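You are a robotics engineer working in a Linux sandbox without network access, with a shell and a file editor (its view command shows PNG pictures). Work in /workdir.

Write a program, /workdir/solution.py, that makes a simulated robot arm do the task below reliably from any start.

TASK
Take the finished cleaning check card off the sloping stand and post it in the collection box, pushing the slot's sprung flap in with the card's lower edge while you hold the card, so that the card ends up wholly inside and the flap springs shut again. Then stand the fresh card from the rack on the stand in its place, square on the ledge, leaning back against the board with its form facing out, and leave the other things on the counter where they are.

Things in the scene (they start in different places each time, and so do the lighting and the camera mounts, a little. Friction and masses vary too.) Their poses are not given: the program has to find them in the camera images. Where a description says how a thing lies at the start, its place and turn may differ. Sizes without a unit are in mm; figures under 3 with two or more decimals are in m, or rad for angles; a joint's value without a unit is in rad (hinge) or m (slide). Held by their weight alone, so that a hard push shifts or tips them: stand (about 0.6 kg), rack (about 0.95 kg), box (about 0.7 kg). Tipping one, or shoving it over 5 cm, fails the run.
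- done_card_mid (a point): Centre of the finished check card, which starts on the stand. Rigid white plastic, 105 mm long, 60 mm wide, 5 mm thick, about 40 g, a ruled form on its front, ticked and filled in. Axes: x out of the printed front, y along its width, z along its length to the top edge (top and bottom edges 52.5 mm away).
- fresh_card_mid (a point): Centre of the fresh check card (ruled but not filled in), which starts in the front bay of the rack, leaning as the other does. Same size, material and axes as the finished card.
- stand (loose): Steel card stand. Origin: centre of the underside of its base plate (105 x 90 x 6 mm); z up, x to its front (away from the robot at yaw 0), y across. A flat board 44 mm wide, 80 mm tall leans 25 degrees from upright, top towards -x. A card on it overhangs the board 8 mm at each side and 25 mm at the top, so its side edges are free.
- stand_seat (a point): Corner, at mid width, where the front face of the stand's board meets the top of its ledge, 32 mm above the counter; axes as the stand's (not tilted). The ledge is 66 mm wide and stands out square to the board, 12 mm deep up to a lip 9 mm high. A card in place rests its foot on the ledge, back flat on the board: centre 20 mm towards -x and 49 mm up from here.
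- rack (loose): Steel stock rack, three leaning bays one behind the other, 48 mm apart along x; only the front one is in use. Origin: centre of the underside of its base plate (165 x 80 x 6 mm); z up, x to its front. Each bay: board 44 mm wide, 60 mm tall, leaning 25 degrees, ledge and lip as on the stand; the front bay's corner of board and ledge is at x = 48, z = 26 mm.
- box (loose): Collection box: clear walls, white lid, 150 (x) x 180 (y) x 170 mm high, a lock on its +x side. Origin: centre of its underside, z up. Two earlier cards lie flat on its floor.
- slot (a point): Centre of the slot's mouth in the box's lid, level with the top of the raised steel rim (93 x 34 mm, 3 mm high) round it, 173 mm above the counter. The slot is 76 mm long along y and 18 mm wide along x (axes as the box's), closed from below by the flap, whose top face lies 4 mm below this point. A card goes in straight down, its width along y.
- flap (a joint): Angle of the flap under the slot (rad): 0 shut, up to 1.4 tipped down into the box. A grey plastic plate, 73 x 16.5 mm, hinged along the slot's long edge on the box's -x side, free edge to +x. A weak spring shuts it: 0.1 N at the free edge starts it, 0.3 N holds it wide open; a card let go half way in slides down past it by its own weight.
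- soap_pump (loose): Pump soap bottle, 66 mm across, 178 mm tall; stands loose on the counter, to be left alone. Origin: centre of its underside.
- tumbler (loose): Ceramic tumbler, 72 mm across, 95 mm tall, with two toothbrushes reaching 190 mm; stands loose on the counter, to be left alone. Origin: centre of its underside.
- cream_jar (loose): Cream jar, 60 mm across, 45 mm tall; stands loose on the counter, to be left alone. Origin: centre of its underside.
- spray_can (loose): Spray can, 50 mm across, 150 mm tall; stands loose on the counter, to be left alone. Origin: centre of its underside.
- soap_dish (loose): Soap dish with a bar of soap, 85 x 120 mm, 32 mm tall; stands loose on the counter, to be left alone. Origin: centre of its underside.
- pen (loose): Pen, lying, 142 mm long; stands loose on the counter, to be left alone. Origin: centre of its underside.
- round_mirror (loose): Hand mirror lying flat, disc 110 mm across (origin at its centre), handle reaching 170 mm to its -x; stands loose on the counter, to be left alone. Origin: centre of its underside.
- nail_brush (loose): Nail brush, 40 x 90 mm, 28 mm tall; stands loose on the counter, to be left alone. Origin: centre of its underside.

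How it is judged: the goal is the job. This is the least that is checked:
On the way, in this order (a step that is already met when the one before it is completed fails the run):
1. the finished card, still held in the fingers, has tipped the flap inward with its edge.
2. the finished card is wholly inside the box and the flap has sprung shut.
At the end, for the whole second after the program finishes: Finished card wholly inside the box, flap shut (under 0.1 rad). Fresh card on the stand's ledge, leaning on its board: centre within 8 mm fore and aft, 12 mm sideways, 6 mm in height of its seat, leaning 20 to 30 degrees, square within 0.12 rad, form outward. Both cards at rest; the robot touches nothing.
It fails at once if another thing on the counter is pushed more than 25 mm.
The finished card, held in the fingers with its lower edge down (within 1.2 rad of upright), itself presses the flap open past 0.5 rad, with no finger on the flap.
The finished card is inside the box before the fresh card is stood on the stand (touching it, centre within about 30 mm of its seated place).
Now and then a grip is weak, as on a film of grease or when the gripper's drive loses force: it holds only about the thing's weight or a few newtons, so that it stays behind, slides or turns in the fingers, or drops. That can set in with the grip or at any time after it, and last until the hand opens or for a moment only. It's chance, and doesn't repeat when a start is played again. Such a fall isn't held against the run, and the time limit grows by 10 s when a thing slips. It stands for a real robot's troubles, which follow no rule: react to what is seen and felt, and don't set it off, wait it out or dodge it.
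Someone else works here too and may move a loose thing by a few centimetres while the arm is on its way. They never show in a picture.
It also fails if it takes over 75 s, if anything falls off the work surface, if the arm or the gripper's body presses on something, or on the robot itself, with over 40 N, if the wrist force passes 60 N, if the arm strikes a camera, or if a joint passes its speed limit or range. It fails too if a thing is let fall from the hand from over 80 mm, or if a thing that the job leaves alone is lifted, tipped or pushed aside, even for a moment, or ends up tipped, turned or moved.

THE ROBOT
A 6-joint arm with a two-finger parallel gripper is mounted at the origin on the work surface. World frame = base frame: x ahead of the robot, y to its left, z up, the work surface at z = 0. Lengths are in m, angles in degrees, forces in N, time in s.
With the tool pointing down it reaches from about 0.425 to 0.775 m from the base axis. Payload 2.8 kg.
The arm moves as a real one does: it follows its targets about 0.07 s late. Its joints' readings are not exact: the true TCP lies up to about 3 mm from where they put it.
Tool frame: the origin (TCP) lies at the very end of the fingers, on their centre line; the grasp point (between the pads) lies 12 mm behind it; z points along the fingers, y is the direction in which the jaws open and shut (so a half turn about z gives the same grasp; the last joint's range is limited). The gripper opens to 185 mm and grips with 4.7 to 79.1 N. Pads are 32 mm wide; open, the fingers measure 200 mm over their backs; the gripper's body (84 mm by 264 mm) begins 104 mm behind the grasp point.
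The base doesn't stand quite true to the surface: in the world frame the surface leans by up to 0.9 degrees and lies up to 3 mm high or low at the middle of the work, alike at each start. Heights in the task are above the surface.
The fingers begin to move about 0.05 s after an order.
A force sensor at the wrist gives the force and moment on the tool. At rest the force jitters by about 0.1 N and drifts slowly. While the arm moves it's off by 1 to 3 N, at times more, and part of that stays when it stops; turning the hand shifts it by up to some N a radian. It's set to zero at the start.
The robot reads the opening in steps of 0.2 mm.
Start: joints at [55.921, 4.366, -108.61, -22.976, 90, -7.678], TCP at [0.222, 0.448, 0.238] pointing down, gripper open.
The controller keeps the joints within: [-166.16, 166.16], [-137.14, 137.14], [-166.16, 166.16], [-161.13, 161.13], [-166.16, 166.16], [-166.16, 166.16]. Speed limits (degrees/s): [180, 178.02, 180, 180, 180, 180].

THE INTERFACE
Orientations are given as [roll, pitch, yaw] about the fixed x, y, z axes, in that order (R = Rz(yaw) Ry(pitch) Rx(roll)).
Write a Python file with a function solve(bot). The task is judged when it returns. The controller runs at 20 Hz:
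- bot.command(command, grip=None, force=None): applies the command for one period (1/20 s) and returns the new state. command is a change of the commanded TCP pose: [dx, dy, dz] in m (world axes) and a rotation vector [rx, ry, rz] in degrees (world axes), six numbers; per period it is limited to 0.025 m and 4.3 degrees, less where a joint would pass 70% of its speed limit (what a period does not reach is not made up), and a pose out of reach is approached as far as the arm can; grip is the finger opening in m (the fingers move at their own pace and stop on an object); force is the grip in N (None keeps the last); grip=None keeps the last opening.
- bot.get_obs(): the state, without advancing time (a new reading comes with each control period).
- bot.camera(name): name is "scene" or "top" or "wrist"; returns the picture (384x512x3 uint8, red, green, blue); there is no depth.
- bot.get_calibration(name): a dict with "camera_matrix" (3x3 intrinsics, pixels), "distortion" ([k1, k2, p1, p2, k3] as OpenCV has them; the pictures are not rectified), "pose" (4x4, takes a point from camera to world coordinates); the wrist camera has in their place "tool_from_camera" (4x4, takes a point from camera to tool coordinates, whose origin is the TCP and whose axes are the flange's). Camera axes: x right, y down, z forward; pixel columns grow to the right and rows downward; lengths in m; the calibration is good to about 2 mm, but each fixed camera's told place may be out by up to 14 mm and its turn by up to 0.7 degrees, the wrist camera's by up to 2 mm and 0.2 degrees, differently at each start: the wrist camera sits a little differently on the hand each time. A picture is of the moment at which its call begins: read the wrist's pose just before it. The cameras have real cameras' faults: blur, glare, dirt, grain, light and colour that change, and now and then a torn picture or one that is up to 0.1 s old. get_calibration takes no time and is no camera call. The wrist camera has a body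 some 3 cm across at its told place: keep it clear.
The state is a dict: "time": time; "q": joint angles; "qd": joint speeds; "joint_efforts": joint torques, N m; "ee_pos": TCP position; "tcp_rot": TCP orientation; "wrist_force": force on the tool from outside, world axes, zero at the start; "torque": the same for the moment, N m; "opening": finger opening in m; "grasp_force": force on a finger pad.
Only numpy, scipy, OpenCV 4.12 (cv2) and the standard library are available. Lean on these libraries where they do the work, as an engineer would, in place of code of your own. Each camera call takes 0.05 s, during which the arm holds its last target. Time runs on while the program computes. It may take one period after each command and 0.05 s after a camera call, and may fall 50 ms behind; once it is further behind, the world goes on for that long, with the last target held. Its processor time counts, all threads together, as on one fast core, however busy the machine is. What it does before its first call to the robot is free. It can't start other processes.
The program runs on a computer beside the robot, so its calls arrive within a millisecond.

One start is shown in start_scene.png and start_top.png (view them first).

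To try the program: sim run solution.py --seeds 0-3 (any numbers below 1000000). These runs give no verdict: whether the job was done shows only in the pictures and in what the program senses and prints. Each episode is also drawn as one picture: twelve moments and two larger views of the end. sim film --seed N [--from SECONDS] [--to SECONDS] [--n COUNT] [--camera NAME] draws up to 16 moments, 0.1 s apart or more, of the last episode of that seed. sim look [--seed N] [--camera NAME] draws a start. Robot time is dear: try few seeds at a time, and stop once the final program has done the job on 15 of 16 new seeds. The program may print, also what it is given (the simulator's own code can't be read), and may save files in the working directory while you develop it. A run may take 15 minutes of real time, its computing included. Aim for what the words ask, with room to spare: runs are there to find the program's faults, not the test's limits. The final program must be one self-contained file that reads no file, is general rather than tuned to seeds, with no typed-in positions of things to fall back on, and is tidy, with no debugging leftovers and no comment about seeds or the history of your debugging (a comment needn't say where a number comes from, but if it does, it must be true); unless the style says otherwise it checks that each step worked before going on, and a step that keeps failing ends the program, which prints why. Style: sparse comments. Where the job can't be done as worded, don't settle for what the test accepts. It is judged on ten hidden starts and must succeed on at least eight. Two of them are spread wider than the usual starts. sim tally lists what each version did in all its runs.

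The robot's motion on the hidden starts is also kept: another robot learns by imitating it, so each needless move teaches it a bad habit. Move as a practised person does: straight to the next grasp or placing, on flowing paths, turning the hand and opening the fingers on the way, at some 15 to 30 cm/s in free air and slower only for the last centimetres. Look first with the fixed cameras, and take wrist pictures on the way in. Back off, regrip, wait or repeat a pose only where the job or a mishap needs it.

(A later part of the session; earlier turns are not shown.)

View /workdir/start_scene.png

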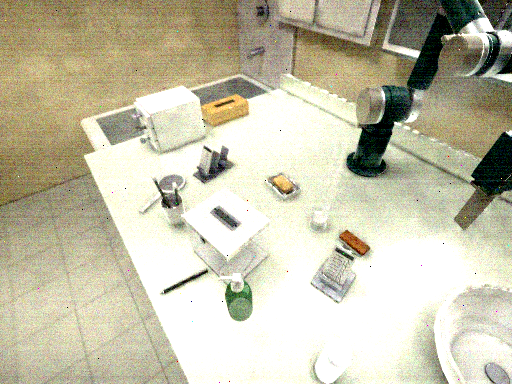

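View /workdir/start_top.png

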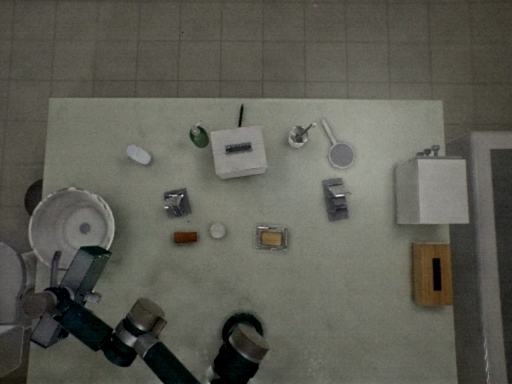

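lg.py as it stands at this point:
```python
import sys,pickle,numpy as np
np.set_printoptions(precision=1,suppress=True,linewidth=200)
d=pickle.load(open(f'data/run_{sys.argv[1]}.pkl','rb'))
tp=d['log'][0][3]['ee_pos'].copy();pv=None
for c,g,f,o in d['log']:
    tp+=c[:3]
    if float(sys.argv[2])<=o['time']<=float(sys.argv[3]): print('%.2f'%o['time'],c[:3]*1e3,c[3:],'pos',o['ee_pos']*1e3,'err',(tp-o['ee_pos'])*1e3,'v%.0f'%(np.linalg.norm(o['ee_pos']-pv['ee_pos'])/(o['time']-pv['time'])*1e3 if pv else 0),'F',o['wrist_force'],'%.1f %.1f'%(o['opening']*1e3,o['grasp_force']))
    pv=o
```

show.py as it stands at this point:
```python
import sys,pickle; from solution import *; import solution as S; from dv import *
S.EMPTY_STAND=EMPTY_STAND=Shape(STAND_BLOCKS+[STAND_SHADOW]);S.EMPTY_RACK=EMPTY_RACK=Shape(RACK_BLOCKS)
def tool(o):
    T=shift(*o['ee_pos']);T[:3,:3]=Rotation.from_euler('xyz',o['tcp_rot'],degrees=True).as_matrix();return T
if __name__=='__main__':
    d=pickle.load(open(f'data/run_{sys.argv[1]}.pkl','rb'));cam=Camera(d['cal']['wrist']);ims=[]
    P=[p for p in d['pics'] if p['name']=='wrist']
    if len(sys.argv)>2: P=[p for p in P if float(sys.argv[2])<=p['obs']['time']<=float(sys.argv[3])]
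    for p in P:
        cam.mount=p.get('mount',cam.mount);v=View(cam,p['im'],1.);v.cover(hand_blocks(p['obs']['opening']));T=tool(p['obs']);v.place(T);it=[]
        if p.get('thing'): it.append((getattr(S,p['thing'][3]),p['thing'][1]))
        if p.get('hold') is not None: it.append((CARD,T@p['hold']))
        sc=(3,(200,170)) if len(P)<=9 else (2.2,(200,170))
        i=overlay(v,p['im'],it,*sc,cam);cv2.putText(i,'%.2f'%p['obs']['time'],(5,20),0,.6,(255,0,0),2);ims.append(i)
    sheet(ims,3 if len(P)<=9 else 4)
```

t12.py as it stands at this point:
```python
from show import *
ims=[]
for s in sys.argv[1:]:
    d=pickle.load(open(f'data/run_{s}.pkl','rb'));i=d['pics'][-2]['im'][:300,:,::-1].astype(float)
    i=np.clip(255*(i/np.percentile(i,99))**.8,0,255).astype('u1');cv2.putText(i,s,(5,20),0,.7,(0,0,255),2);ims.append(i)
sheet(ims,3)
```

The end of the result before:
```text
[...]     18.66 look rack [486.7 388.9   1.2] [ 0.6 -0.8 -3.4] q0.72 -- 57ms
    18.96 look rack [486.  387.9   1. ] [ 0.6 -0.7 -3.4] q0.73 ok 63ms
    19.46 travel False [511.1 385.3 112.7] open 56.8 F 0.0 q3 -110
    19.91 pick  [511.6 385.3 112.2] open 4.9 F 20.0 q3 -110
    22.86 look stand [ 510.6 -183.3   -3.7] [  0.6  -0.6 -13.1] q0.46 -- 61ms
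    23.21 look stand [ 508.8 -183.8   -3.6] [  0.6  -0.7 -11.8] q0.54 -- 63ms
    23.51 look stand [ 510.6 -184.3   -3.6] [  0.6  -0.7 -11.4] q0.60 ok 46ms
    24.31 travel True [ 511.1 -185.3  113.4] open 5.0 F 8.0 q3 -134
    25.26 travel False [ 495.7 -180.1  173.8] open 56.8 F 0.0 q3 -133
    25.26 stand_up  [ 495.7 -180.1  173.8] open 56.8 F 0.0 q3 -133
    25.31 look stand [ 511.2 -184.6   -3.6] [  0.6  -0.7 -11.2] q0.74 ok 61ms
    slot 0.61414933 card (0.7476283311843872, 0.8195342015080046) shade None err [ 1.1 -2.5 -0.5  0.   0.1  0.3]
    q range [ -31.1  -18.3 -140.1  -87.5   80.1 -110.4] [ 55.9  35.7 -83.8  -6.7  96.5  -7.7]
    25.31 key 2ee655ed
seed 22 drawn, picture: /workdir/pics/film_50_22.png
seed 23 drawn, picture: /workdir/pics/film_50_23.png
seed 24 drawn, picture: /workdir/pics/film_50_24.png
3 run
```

```bash
cd /workdir && python3 lg.py 24 6.7 7.5 | cut -c1-170; echo; python3 lg.py 24 14.5 17.1 | cut -c1-170; echo;  python3 lg.py 23 15.7 16.9 | cut -c1-170; sed -i "s/it.append((getattr(S,p\['thing'\]\[3\]),/it.append((p.get('shape') or getattr(S,p['thing'][3]),/" show.py; python3 show.py 24 6 18
```

View /workdir/v.png

```text
6.71 [ 0.4  1.5 -5. ] [0.  0.1 0.1] pos [564.3  77.8 292. ] err [  1.    2.6 -10.2] v162 F [-0.6  1.4 -1.5] 4.9 20.0
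6.76 [ 0.2  0.5 -5.2] [0. 0. 0.] pos [565.8  80.2 287.1] err [ -0.4   0.7 -10.5] v114 F [0.3 1.2 0. ] 4.9 20.0
6.86 [ 0.4 -0.3 -2.3] [0. 0. 0.] pos [565.   80.9 277.6] err [ 0.8 -0.2 -3.3] v96 F [-0.9 -0.6 -2.6] 4.9 20.0
6.91 [ 0.3 -0.3 -1. ] [0. 0. 0.] pos [565.2  81.  275.9] err [ 0.9 -0.6 -2.7] v34 F [ 0.1 -0.2 -1. ] 4.9 20.0
7.01 [ 0.1 -0.9 -1.7] [0.  0.  0.1] pos [566.1  81.1 274.7] err [ 0.1 -1.6 -3.3] v15 F [-0.6 -0.2 -0.4] 4.9 20.0
7.06 [ 0.  -0.7 -2.3] [0.  0.  0.1] pos [566.7  81.2 274.3] err [-0.5 -2.4 -5.1] v16 F [-0.2  0.5  0.7] 4.9 20.0
7.11 [ 0.  -0.5 -2.5] [0.  0.  0.1] pos [567.   80.9 272.6] err [-0.8 -2.5 -5.9] v34 F [-0.   0.1  0.9] 4.9 20.0
7.16 [ 0.  -0.3 -2.5] [0. 0. 0.] pos [566.8  80.3 269.8] err [-0.6 -2.2 -5.5] v58 F [ 0.3 -0.9 -0.5] 4.9 20.0
7.21 [ 0.  -0.2 -2.5] [0. 0. 0.] pos [566.5  79.7 266.5] err [-0.2 -1.8 -4.7] v66 F [-0.3 -0.5 -0.5] 4.9 20.0
7.26 [ 0.  -0.1 -2.5] [0. 0. 0.] pos [566.2  79.3 263.4] err [ 0.  -1.5 -4.1] v63 F [-0.4 -0.2 -0.6] 4.9 20.0
7.31 [ 0.  -0.  -2.9] [0. 0. 0.] pos [567.1  79.1 261.7] err [-0.8 -1.3 -5.4] v38 F [-4.7 -0.3 19.9] 4.9 20.1
7.36 [0.8 1.3 5.9] [ 0.1 -0.2  0. ] pos [568.5  79.1 261.7] err [-1.4 -0.   0.5] v28 F [-1.7 -0.2 18.4] 5.0 20.4
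7.41 [0.  0.  0.4] [ 0. -0. -0.] pos [568.4  79.2 261.8] err [-1.3 -0.1  0.9] v2 F [-2.3 -1.3 10.8] 5.0 20.3
7.46 [0.  0.  1.1] [-0.  0.  0.] pos [568.   79.2 261.8] err [-0.9 -0.1  1.9] v8 F [-2.1 -1.5  9.3] 4.9 20.2

14.51 [ 2.9 12.7  2.9] [0.1 0.8 0.6] pos [526.9 -88.2 293.2] err [ 4.8 16.4  1.9] v274 F [-0.   0.1 -0.6] 5.0 7.6
14.56 [ 3.  12.9  2. ] [0.1 0.8 0.6] pos [529.9 -75.5 297.5] err [ 4.8 16.5 -0.3] v275 F [ 0.2 -0.2 -0.4] 5.0 7.6
14.61 [ 4.4 19.   1.7] [0.1 1.2 0.9] pos [532.8 -62.3 300.3] err [ 6.3 22.3 -1.4] v277 F [-1.  -2.2  0.5] 5.0 7.6
14.71 [-1.6 18.4  0.9] [0.1 1.2 0.9] pos [539.3 -37.9 303.8] err [-1.7 16.4 -4. ] v255 F [ 2.3 -2.8  2.6] 5.0 7.6
14.76 [-3.  12.3  0.5] [0.1 0.8 0.6] pos [537.2 -26.7 302.3] err [-2.6 17.5 -2.1] v229 F [ 0.1 -1.3 -2. ] 5.0 7.6
14.81 [-3.  12.4  0.5] [0.1 0.8 0.6] pos [534.5 -13.1 301.8] err [-2.9 16.3 -1.1] v278 F [ 0.5  0.4 -0.1] 5.0 7.6
14.86 [-1.9 12.5  0.5] [0.1 0.8 0.6] pos [531.6  -0.2 301.6] err [-1.9 15.9 -0.4] v263 F [-0.1 -0.2 -1.1] 5.0 7.6
14.91 [-0.2 12.6  0.3] [0.1 0.8 0.6] pos [529.   12.3 302.3] err [ 0.5 16.  -0.8] v256 F [-0.1 -0.5 -0.9] 5.0 7.6
14.96 [ 2.3 18.  -1. ] [0.2 1.1 0.8] pos [528.   25.1 303.7] err [ 3.8 21.2 -3.1] v259 F [-2.5 -2.5 -0.8] 5.0 7.6
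15.06 [ 1.8 12.9 -4.1] [0.2 0.9 0.6] pos [531.9  47.3 305.1] err [ 1.7 12.  -8.6] v226 F [ 0.  -1.4  2.1] 5.0 7.6
15.11 [ 0.6  5.4 -4.5] [0.1 0.4 0.3] pos [533.1  55.1 302.4] err [  1.1   9.5 -10.3] v168 F [0.3 1.1 0.6] 5.0 7.6
15.16 [ 0.4  3.3 -5.4] [0.1 0.2 0.2] pos [534.3  62.2 297.7] err [  0.3   5.7 -11. ] v172 F [1.9 1.1 2.6] 5.0 7.6
15.21 [ 0.2  1.5 -5.2] [0.  0.1 0.1] pos [534.3  66.8 291.4] err [ 0.5  2.6 -9.9] v156 F [-0.3  0.5 -0.8] 5.0 7.6
15.26 [ 0.   0.5 -5.6] [0. 0. 0.] pos [535.5  69.  286.3] err [ -0.7   0.8 -10.5] v113 F [1.2 0.4 0.5] 5.0 7.6
15.36 [-0.2 -1.8 -2.6] [0.  0.  0.1] pos [534.2  69.8 276.3] err [ 0.4 -1.7 -3. ] v102 F [-0.6 -0.6 -2.2] 5.0 7.6
15.41 [-0.1 -1.6 -1.1] [0.  0.  0.1] pos [534.2  69.7 274.6] err [ 0.3 -3.2 -2.4] v35 F [ 0.2  0.4 -1. ] 5.0 7.6
15.51 [-0.1 -1.5 -2. ] [-0.  0. -0.] pos [534.3  68.1 273. ] err [ 0.1 -3.  -2.8] v23 F [-0.2  0.3 -0.7] 5.0 7.6
15.56 [-0.1 -1.  -2.5] [-0.  0. -0.] pos [534.9  67.1 272.6] err [-0.6 -3.1 -5. ] v25 F [ 0.1 -0.2  0.6] 5.0 7.6
15.61 [-0.  -0.6 -2.5] [-0.  0. -0.] pos [535.2  65.8 271. ] err [-0.9 -2.4 -5.9] v41 F [ 0.4 -0.3  0.3] 5.0 7.6
15.66 [-0.  -0.3 -2.5] [-0.  0. -0.] pos [535.   64.8 268.2] err [-0.7 -1.7 -5.6] v61 F [ 0.3 -0.5 -0.5] 5.0 7.6
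15.71 [ 0.  -0.2 -2.5] [-0.  0. -0.] pos [534.6  64.1 264.9] err [-0.3 -1.2 -4.8] v68 F [-0.1 -0.3 -0.8] 5.0 7.6
15.76 [ 0.  -0.1 -2.5] [-0.  0. -0.] pos [534.4  63.6 261.8] err [-0.1 -0.8 -4.2] v63 F [ 0.  -0.7  0. ] 5.0 7.6
15.81 [ 0.  -0.  -2.9] [-0.  0. -0.] pos [534.5  63.5 259. ] err [-0.1 -0.7 -4.4] v55 F [-0.1 -0.   0.4] 5.0 7.6
15.86 [ 0.  0. -4.] [-0.  0. -0.] pos [534.8  63.4 256.3] err [-0.4 -0.6 -5.8] v55 F [ 0.2 -0.5  0.4] 5.0 7.6
15.91 [ 0.1  0.  -5.6] [-0.  0. -0.] pos [535.2  63.3 253. ] err [-0.7 -0.5 -8.1] v67 F [ 0.1 -0.8  0.9] 5.0 7.6
15.96 [ 0.1  0.1 -6.9] [-0.  0. -0.] pos [535.6  63.3 248.4] err [ -1.1  -0.5 -10.4] v93 F [ 0.1 -0.7  0.9] 5.0 7.6
16.01 [ 0.1  0.1 -7.4] [-0.  0. -0.] pos [535.8  63.3 242.1] err [ -1.2  -0.4 -11.5] v126 F [ 0.2 -0.3  0.3] 5.0 7.6
16.06 [ 0.1  0.1 -7.5] [-0.  0. -0.] pos [535.7  63.3 234.6] err [ -0.9  -0.3 -11.5] v150 F [ 0.2 -0.4  0. ] 5.0 7.6
16.11 [ 0.1  0.1 -7.5] [-0.  0. -0.] pos [535.4  63.3 226.6] err [ -0.6  -0.3 -11. ] v161 F [-0.3 -0.6 -0.2] 5.0 7.6
16.16 [ 0.1  0.1 -7.5] [-0.  0. -0.] pos [535.2  63.3 218.6] err [ -0.3  -0.2 -10.5] v159 F [ 0.1 -0.6 -0.8] 5.0 7.6
16.21 [ 0.1  0.1 -7.5] [-0.  0. -0.] pos [535.3  63.3 210.9] err [ -0.2  -0.1 -10.3] v154 F [-0.2 -0.1 -0.7] 5.0 7.6
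16.26 [ 0.1  0.1 -7.3] [-0.  0. -0.] pos [535.4  63.3 203.4] err [ -0.2  -0.1 -10.1] v150 F [ 0.1  0.  -0.3] 5.0 7.6
16.31 [ 0.1  0.1 -6.5] [-0.  0. -0.] pos [535.4  63.3 196. ] err [-0.1 -0.  -9.2] v148 F [-0.1 -0.  -1. ] 5.0 7.6
16.36 [ 0.1  0.  -5. ] [-0.  0. -0.] pos [535.2  63.3 188.9] err [ 0.1  0.  -7.1] v141 F [ 0.7  0.3 -1.7] 5.0 7.6
16.41 [ 0.   0.  -3.2] [-0.  0. -0.] pos [534.8  63.3 182.9] err [ 0.6  0.  -4.2] v121 F [ 0.6 -0.1 -1.7] 5.0 7.6
16.46 [ 0.   0.  -1.7] [-0.  0. -0.] pos [534.4  63.3 178.5] err [ 0.9  0.  -1.6] v88 F [ 0.8 -0.3 -1.6] 5.0 7.6
16.51 [ 0.   0.  -0.9] [-0.  0. -0.] pos [534.5  63.3 176.2] err [ 0.9  0.1 -0.2] v46 F [ 0.3 -0.5 -1.2] 5.0 7.6
16.56 [ 0.   0.  -0.6] [-0.  0. -0.] pos [534.9  63.3 175.6] err [ 0.5  0.1 -0.2] v15 F [ 0.1 -0.4 -0.7] 5.0 7.6
16.61 [ 0.   0.  -0.5] [-0.  0. -0.] pos [535.6  63.3 175.9] err [-0.2  0.1 -1. ] v14 F [ 0.4 -0.6 -0.6] 5.0 7.6
16.66 [ 0.   0.  -0.4] [-0.  0. -0.] pos [536.   63.3 176.2] err [-0.6  0.1 -1.6] v11 F [ 0.1 -0.3 -0.5] 5.0 7.6
16.71 [ 0.   0.  -0.3] [-0.  0. -0.] pos [536.2  63.3 176.2] err [-0.8  0.1 -1.9] v4 F [ 0.2 -0.4 -0.1] 5.0 7.6
16.76 [ 0.   0.  -0.2] [-0.  0. -0.] pos [536.2  63.3 175.9] err [-0.8  0.1 -1.8] v5 F [-0.  -0.4 -0.3] 5.0 7.6
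16.81 [0. 0. 0.] [0. 0. 0.] pos [536.1  63.3 175.6] err [-0.6  0.1 -1.5] v7 F [ 0.2 -0.3 -0.6] 5.0 7.6
16.86 [0. 0. 0.] [0. 0. 0.] pos [535.9  63.3 175.4] err [-0.5  0.1 -1.2] v5 F [ 0.2 -0.3 -0.3] 9.0 0.1
16.91 [0. 0. 0.] [0. 0. 0.] pos [535.9  63.3 175.3] err [-0.5  0.1 -1.1] v2 F [-0.  -0.2 -0.1] 16.6 0.0
16.96 [-0.   0.   0.4] [-0. -0. -0.] pos [535.9  63.3 175.2] err [-0.5  0.1 -0.7] v1 F [-0.1 -0.1 -0. ] 25.2 0.0
17.01 [-0.   0.   1.2] [-0. -0. -0.] pos [535.9  63.3 175.2] err [-0.5  0.1  0.5] v0 F [ 0.  -0.3 -0.1] 34.6 0.0
17.06 [-0.   0.2  2.5] [-0. -0. -0.] pos [535.8  63.3 175.2] err [-0.4  0.3  3.1] v3 F [ 0.9 -0.5  1.1] 43.8 0.0

15.72 [ 1.8 -0.2 -5.3] [-0.  0.  0.] pos [ 555.7 -302.   147. ] err [  1.1   2.5 -12. ] v102 F [-0.8  0.6  0.4] 4.9 20.0
15.82 [ 1.9  0.3 -4.3] [ 0.  -0.  -0.2] pos [ 557.7 -301.2  137.8] err [ 1.   1.9 -7.1] v94 F [-1.2  0.8 -1.2] 4.9 20.0
15.88 [ 1.3  0.3 -2.8] [ 0.  -0.  -0.2] pos [ 559.3 -300.8  135.6] err [ 0.7  1.8 -7.8] v56 F [-0.3  0.3  1.2] 5.0 8.0
15.93 [ 1.2  0.2 -2.8] [ 0.  -0.  -0.1] pos [ 560.9 -299.9  132.4] err [ 0.4  1.1 -7.4] v73 F [-0.7  0.6  0.5] 5.0 8.0
15.97 [ 1.1  0.  -2.8] [ 0.  -0.  -0.1] pos [ 562.1 -298.9  128.7] err [ 0.3  0.1 -6.5] v80 F [-0.3  1.4 -0.1] 5.0 8.0
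16.02 [ 1.  -0.  -2.5] [ 0. -0. -0.] pos [ 562.8 -298.3  124.9] err [ 0.6 -0.4 -5.2] v78 F [ 0.   0.8 -0.6] 5.0 8.0
16.07 [ 0.7 -0.  -1.8] [ 0. -0. -0.] pos [ 563.3 -297.9  121.3] err [ 0.7 -0.9 -3.4] v73 F [-0.3  0.5 -0.2] 5.0 8.0
16.12 [ 0.4 -0.  -1.2] [ 0. -0. -0.] pos [ 563.7 -297.5  118.3] err [ 0.8 -1.3 -1.6] v60 F [ 0.1  0.5 -0.2] 5.0 8.0
16.18 [ 0.4 -0.  -0.9] [ 0. -0. -0.] pos [ 563.9 -297.3  116.3] err [ 1.  -1.5 -0.5] v41 F [ 0.1  0.7 -0.7] 5.0 8.0
16.23 [ 0.3 -0.  -0.9] [ 0. -0. -0.] pos [ 564.1 -297.3  115.2] err [ 1.1 -1.6 -0.3] v23 F [-0.2  0.8 -0.1] 5.0 8.0
16.27 [ 0.3 -0.  -0.9] [ 0. -0. -0.] pos [ 564.3 -297.3  114.4] err [ 1.2 -1.6 -0.5] v17 F [-0.2  0.5 -0.2] 5.0 5.7
16.32 [ 0.3 -0.  -0.9] [ 0. -0. -0.] pos [ 564.6 -297.4  113.6] err [ 1.3 -1.6 -0.7] v16 F [-0.3  0.5 -0.1] 5.0 4.2
16.38 [ 0.3 -0.  -0.9] [ 0. -0. -0.] pos [ 565.1 -297.6  113. ] err [ 1.1 -1.4 -1. ] v16 F [-0.8  0.9  0.5] 5.0 4.1
16.43 [ 0.3 -0.  -0.9] [ 0. -0. -0.] pos [ 565.7 -297.9  112.5] err [ 0.9 -1.1 -1.4] v18 F [-0.8  0.7  0.8] 5.0 4.1
16.48 [ 0.3 -0.  -0.9] [ 0. -0. -0.] pos [ 566.3 -298.2  111.8] err [ 0.6 -0.9 -1.6] v18 F [-0.6  0.7  0.7] 5.0 4.1
16.52 [ 0.3 -0.  -0.7] [ 0. -0. -0.] pos [ 566.7 -298.3  110.9] err [ 0.4 -0.7 -1.5] v19 F [-0.8  0.5  0.6] 5.0 4.1
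16.57 [ 0.2 -0.  -0.5] [ 0. -0. -0.] pos [ 567.1 -298.4  110.1] err [ 0.3 -0.7 -1.2] v18 F [-0.8  0.6  0.5] 5.0 4.1
16.62 [ 0.2 -0.  -0.4] [ 0. -0. -0.] pos [ 567.3 -298.5  109.5] err [ 0.2 -0.6 -1. ] v14 F [-0.8  0.8  0.5] 5.0 4.1
16.68 [ 0.1 -0.  -0.2] [ 0. -0. -0.] pos [ 567.5 -298.5  109. ] err [ 0.1 -0.6 -0.7] v10 F [-0.9  0.7  0.4] 5.0 4.1
16.73 [0. 0. 0.] [0. 0. 0.] pos [ 567.7 -298.6  108.9] err [-0.1 -0.5 -0.7] v5 F [-1.1  0.9  1.4] 5.0 8.0
16.77 [0. 0. 0.] [0. 0. 0.] pos [ 567.8 -298.6  108.9] err [-0.2 -0.5 -0.6] v2 F [-0.3  0.7  0.4] 9.0 0.0
16.82 [0. 0. 0.] [0. 0. 0.] pos [ 567.8 -298.7  108.9] err [-0.2 -0.5 -0.7] v1 F [-0.3  0.7  0.3] 16.6 0.1
16.88 [0. 0. 0.] [0. 0. 0.] pos [ 567.8 -298.7  108.9] err [-0.3 -0.5 -0.7] v0 F [-0.2  0.5  0.4] 25.4 0.1
```

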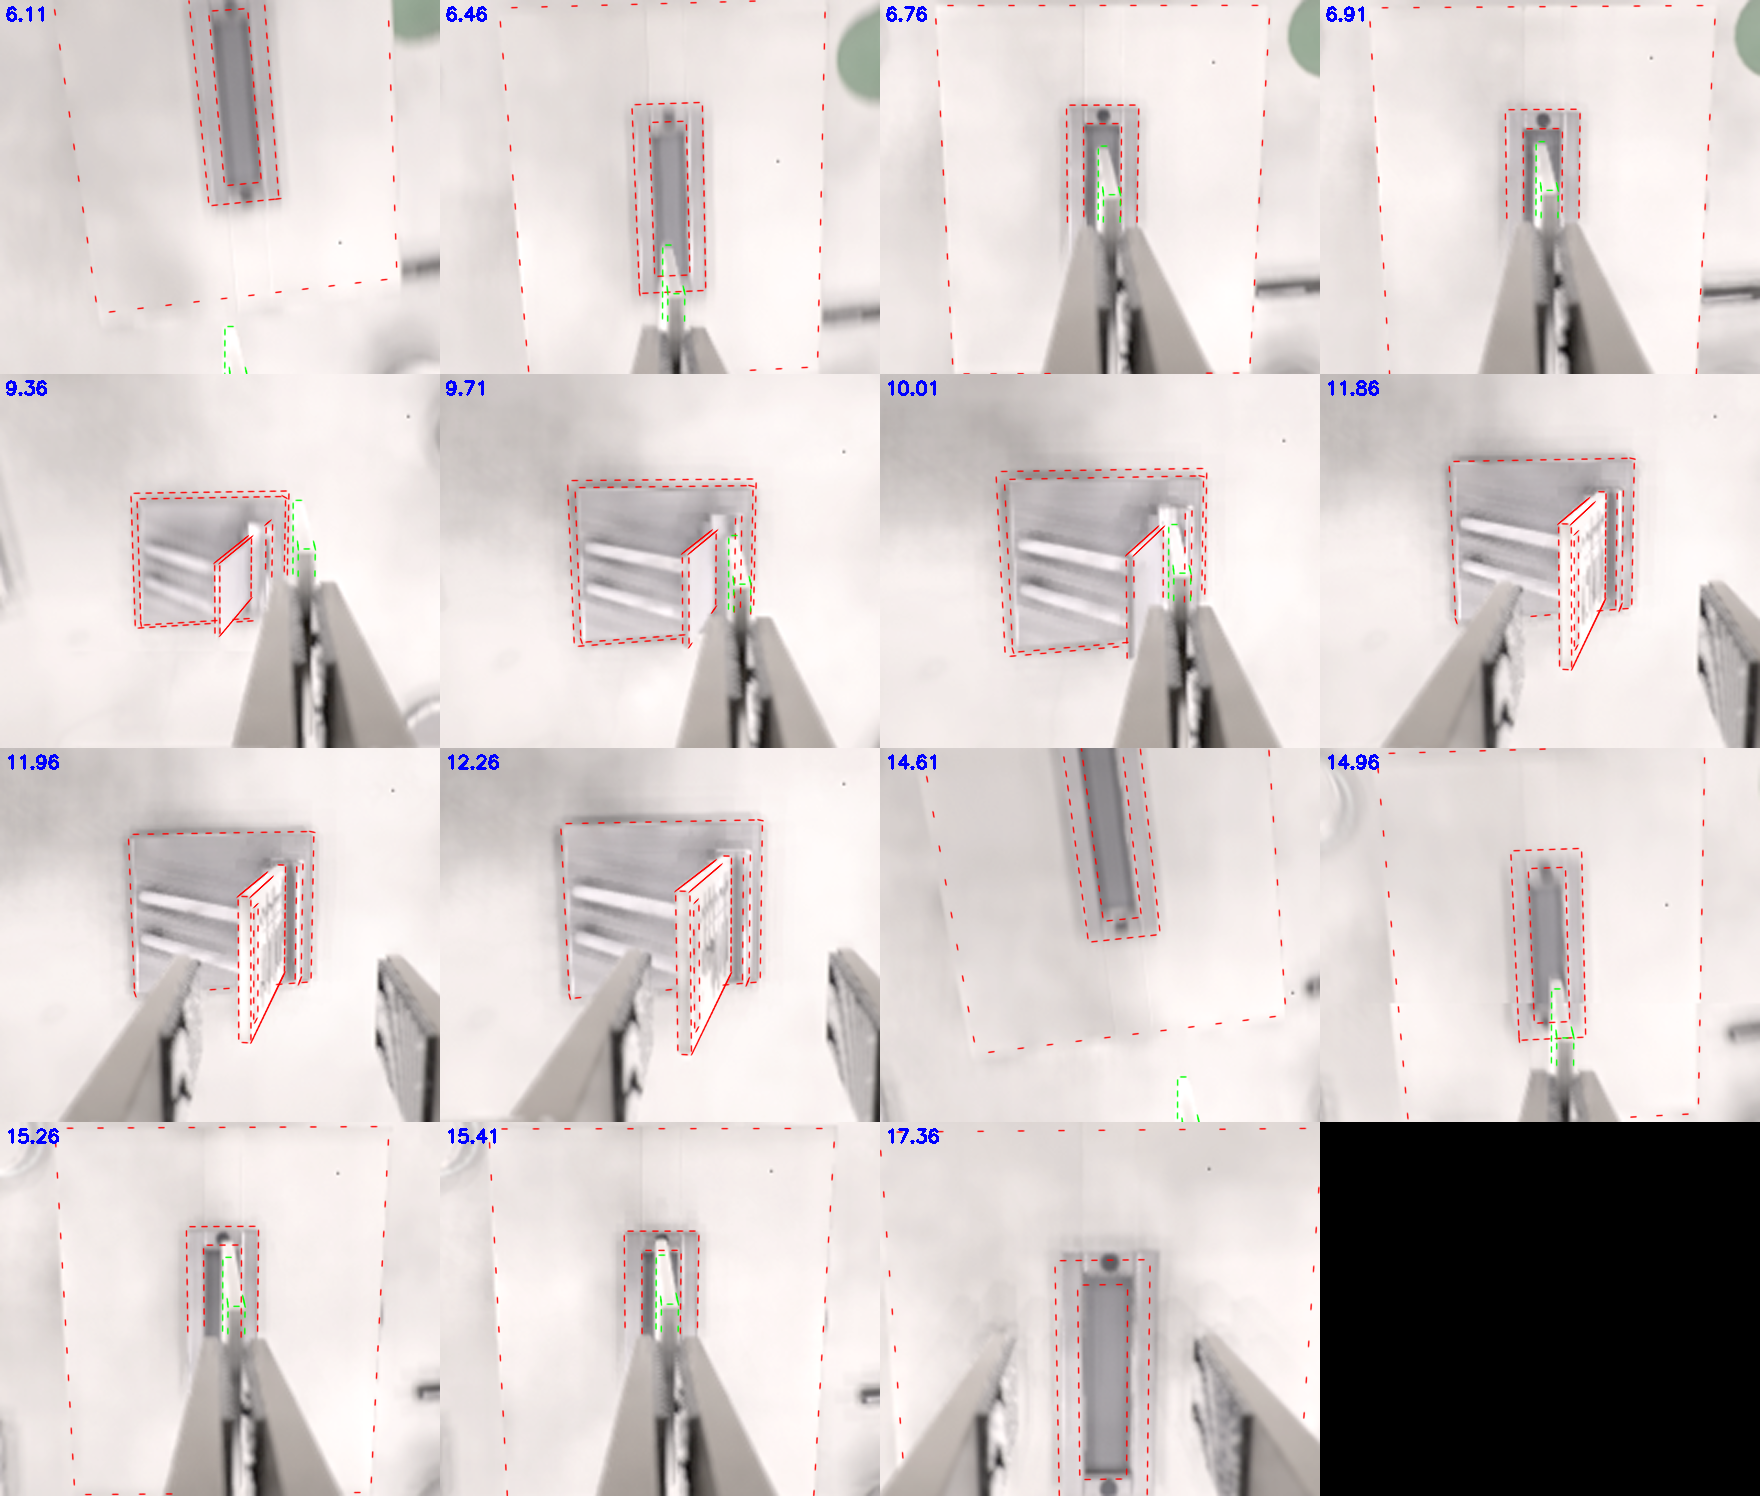

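```bash
cd /workdir && cat > sp.py <<'E'
import sys,pickle,numpy as np,cv2
ims=[]
for s in sys.argv[1:]:
    d=pickle.load(open(f'data/run_{s}.pkl','rb'));O=sorted([l[3] for l in d['log']]+[p['obs'] for p in d['pics']],key=lambda o:o['time'])
    t=np.array([o['time'] for o in O]);k=np.r_[True,np.diff(t)>.02];O=[o for o,x in zip(O,k) if x];t=t[k]
    P=np.array([o['ee_pos'] for o in O]);v=np.linalg.norm(np.diff(P,axis=0),axis=1)/np.diff(t)
    F=np.linalg.norm([o['wrist_force'] for o in O],axis=1);op=np.array([o['opening'] for o in O]);gf=np.array([o['grasp_force'] for o in O])
    im=np.full((220,1800,3),255,'u1');sx=1790/max(20,t[-1])
    for x in range(int(t[-1])+1): cv2.line(im,(int(x*sx),0),(int(x*sx),220),(225,225,225),1)
    for y,c,tt in((v*600,(255,0,0),t[1:]),(P[:,2]*600,(0,150,0),t),(F*8,(0,0,255),t),(op*600,(0,0,0),t),(gf*2,(0,180,255),t)):
        cv2.polylines(im,[np.c_[tt*sx,215-y].astype('i4')],False,c,1,cv2.LINE_AA)
    for p in d['pics']: cv2.circle(im,(int(p['obs']['time']*sx),5),3,(255,0,255),-1)
    cv2.putText(im,s,(5,30),0,.7,(0,0,0),2);ims.append(im)
cv2.imwrite('v.png',np.vstack(ims))
E
python3 sp.py 22 23 24
```

View /workdir/v.png

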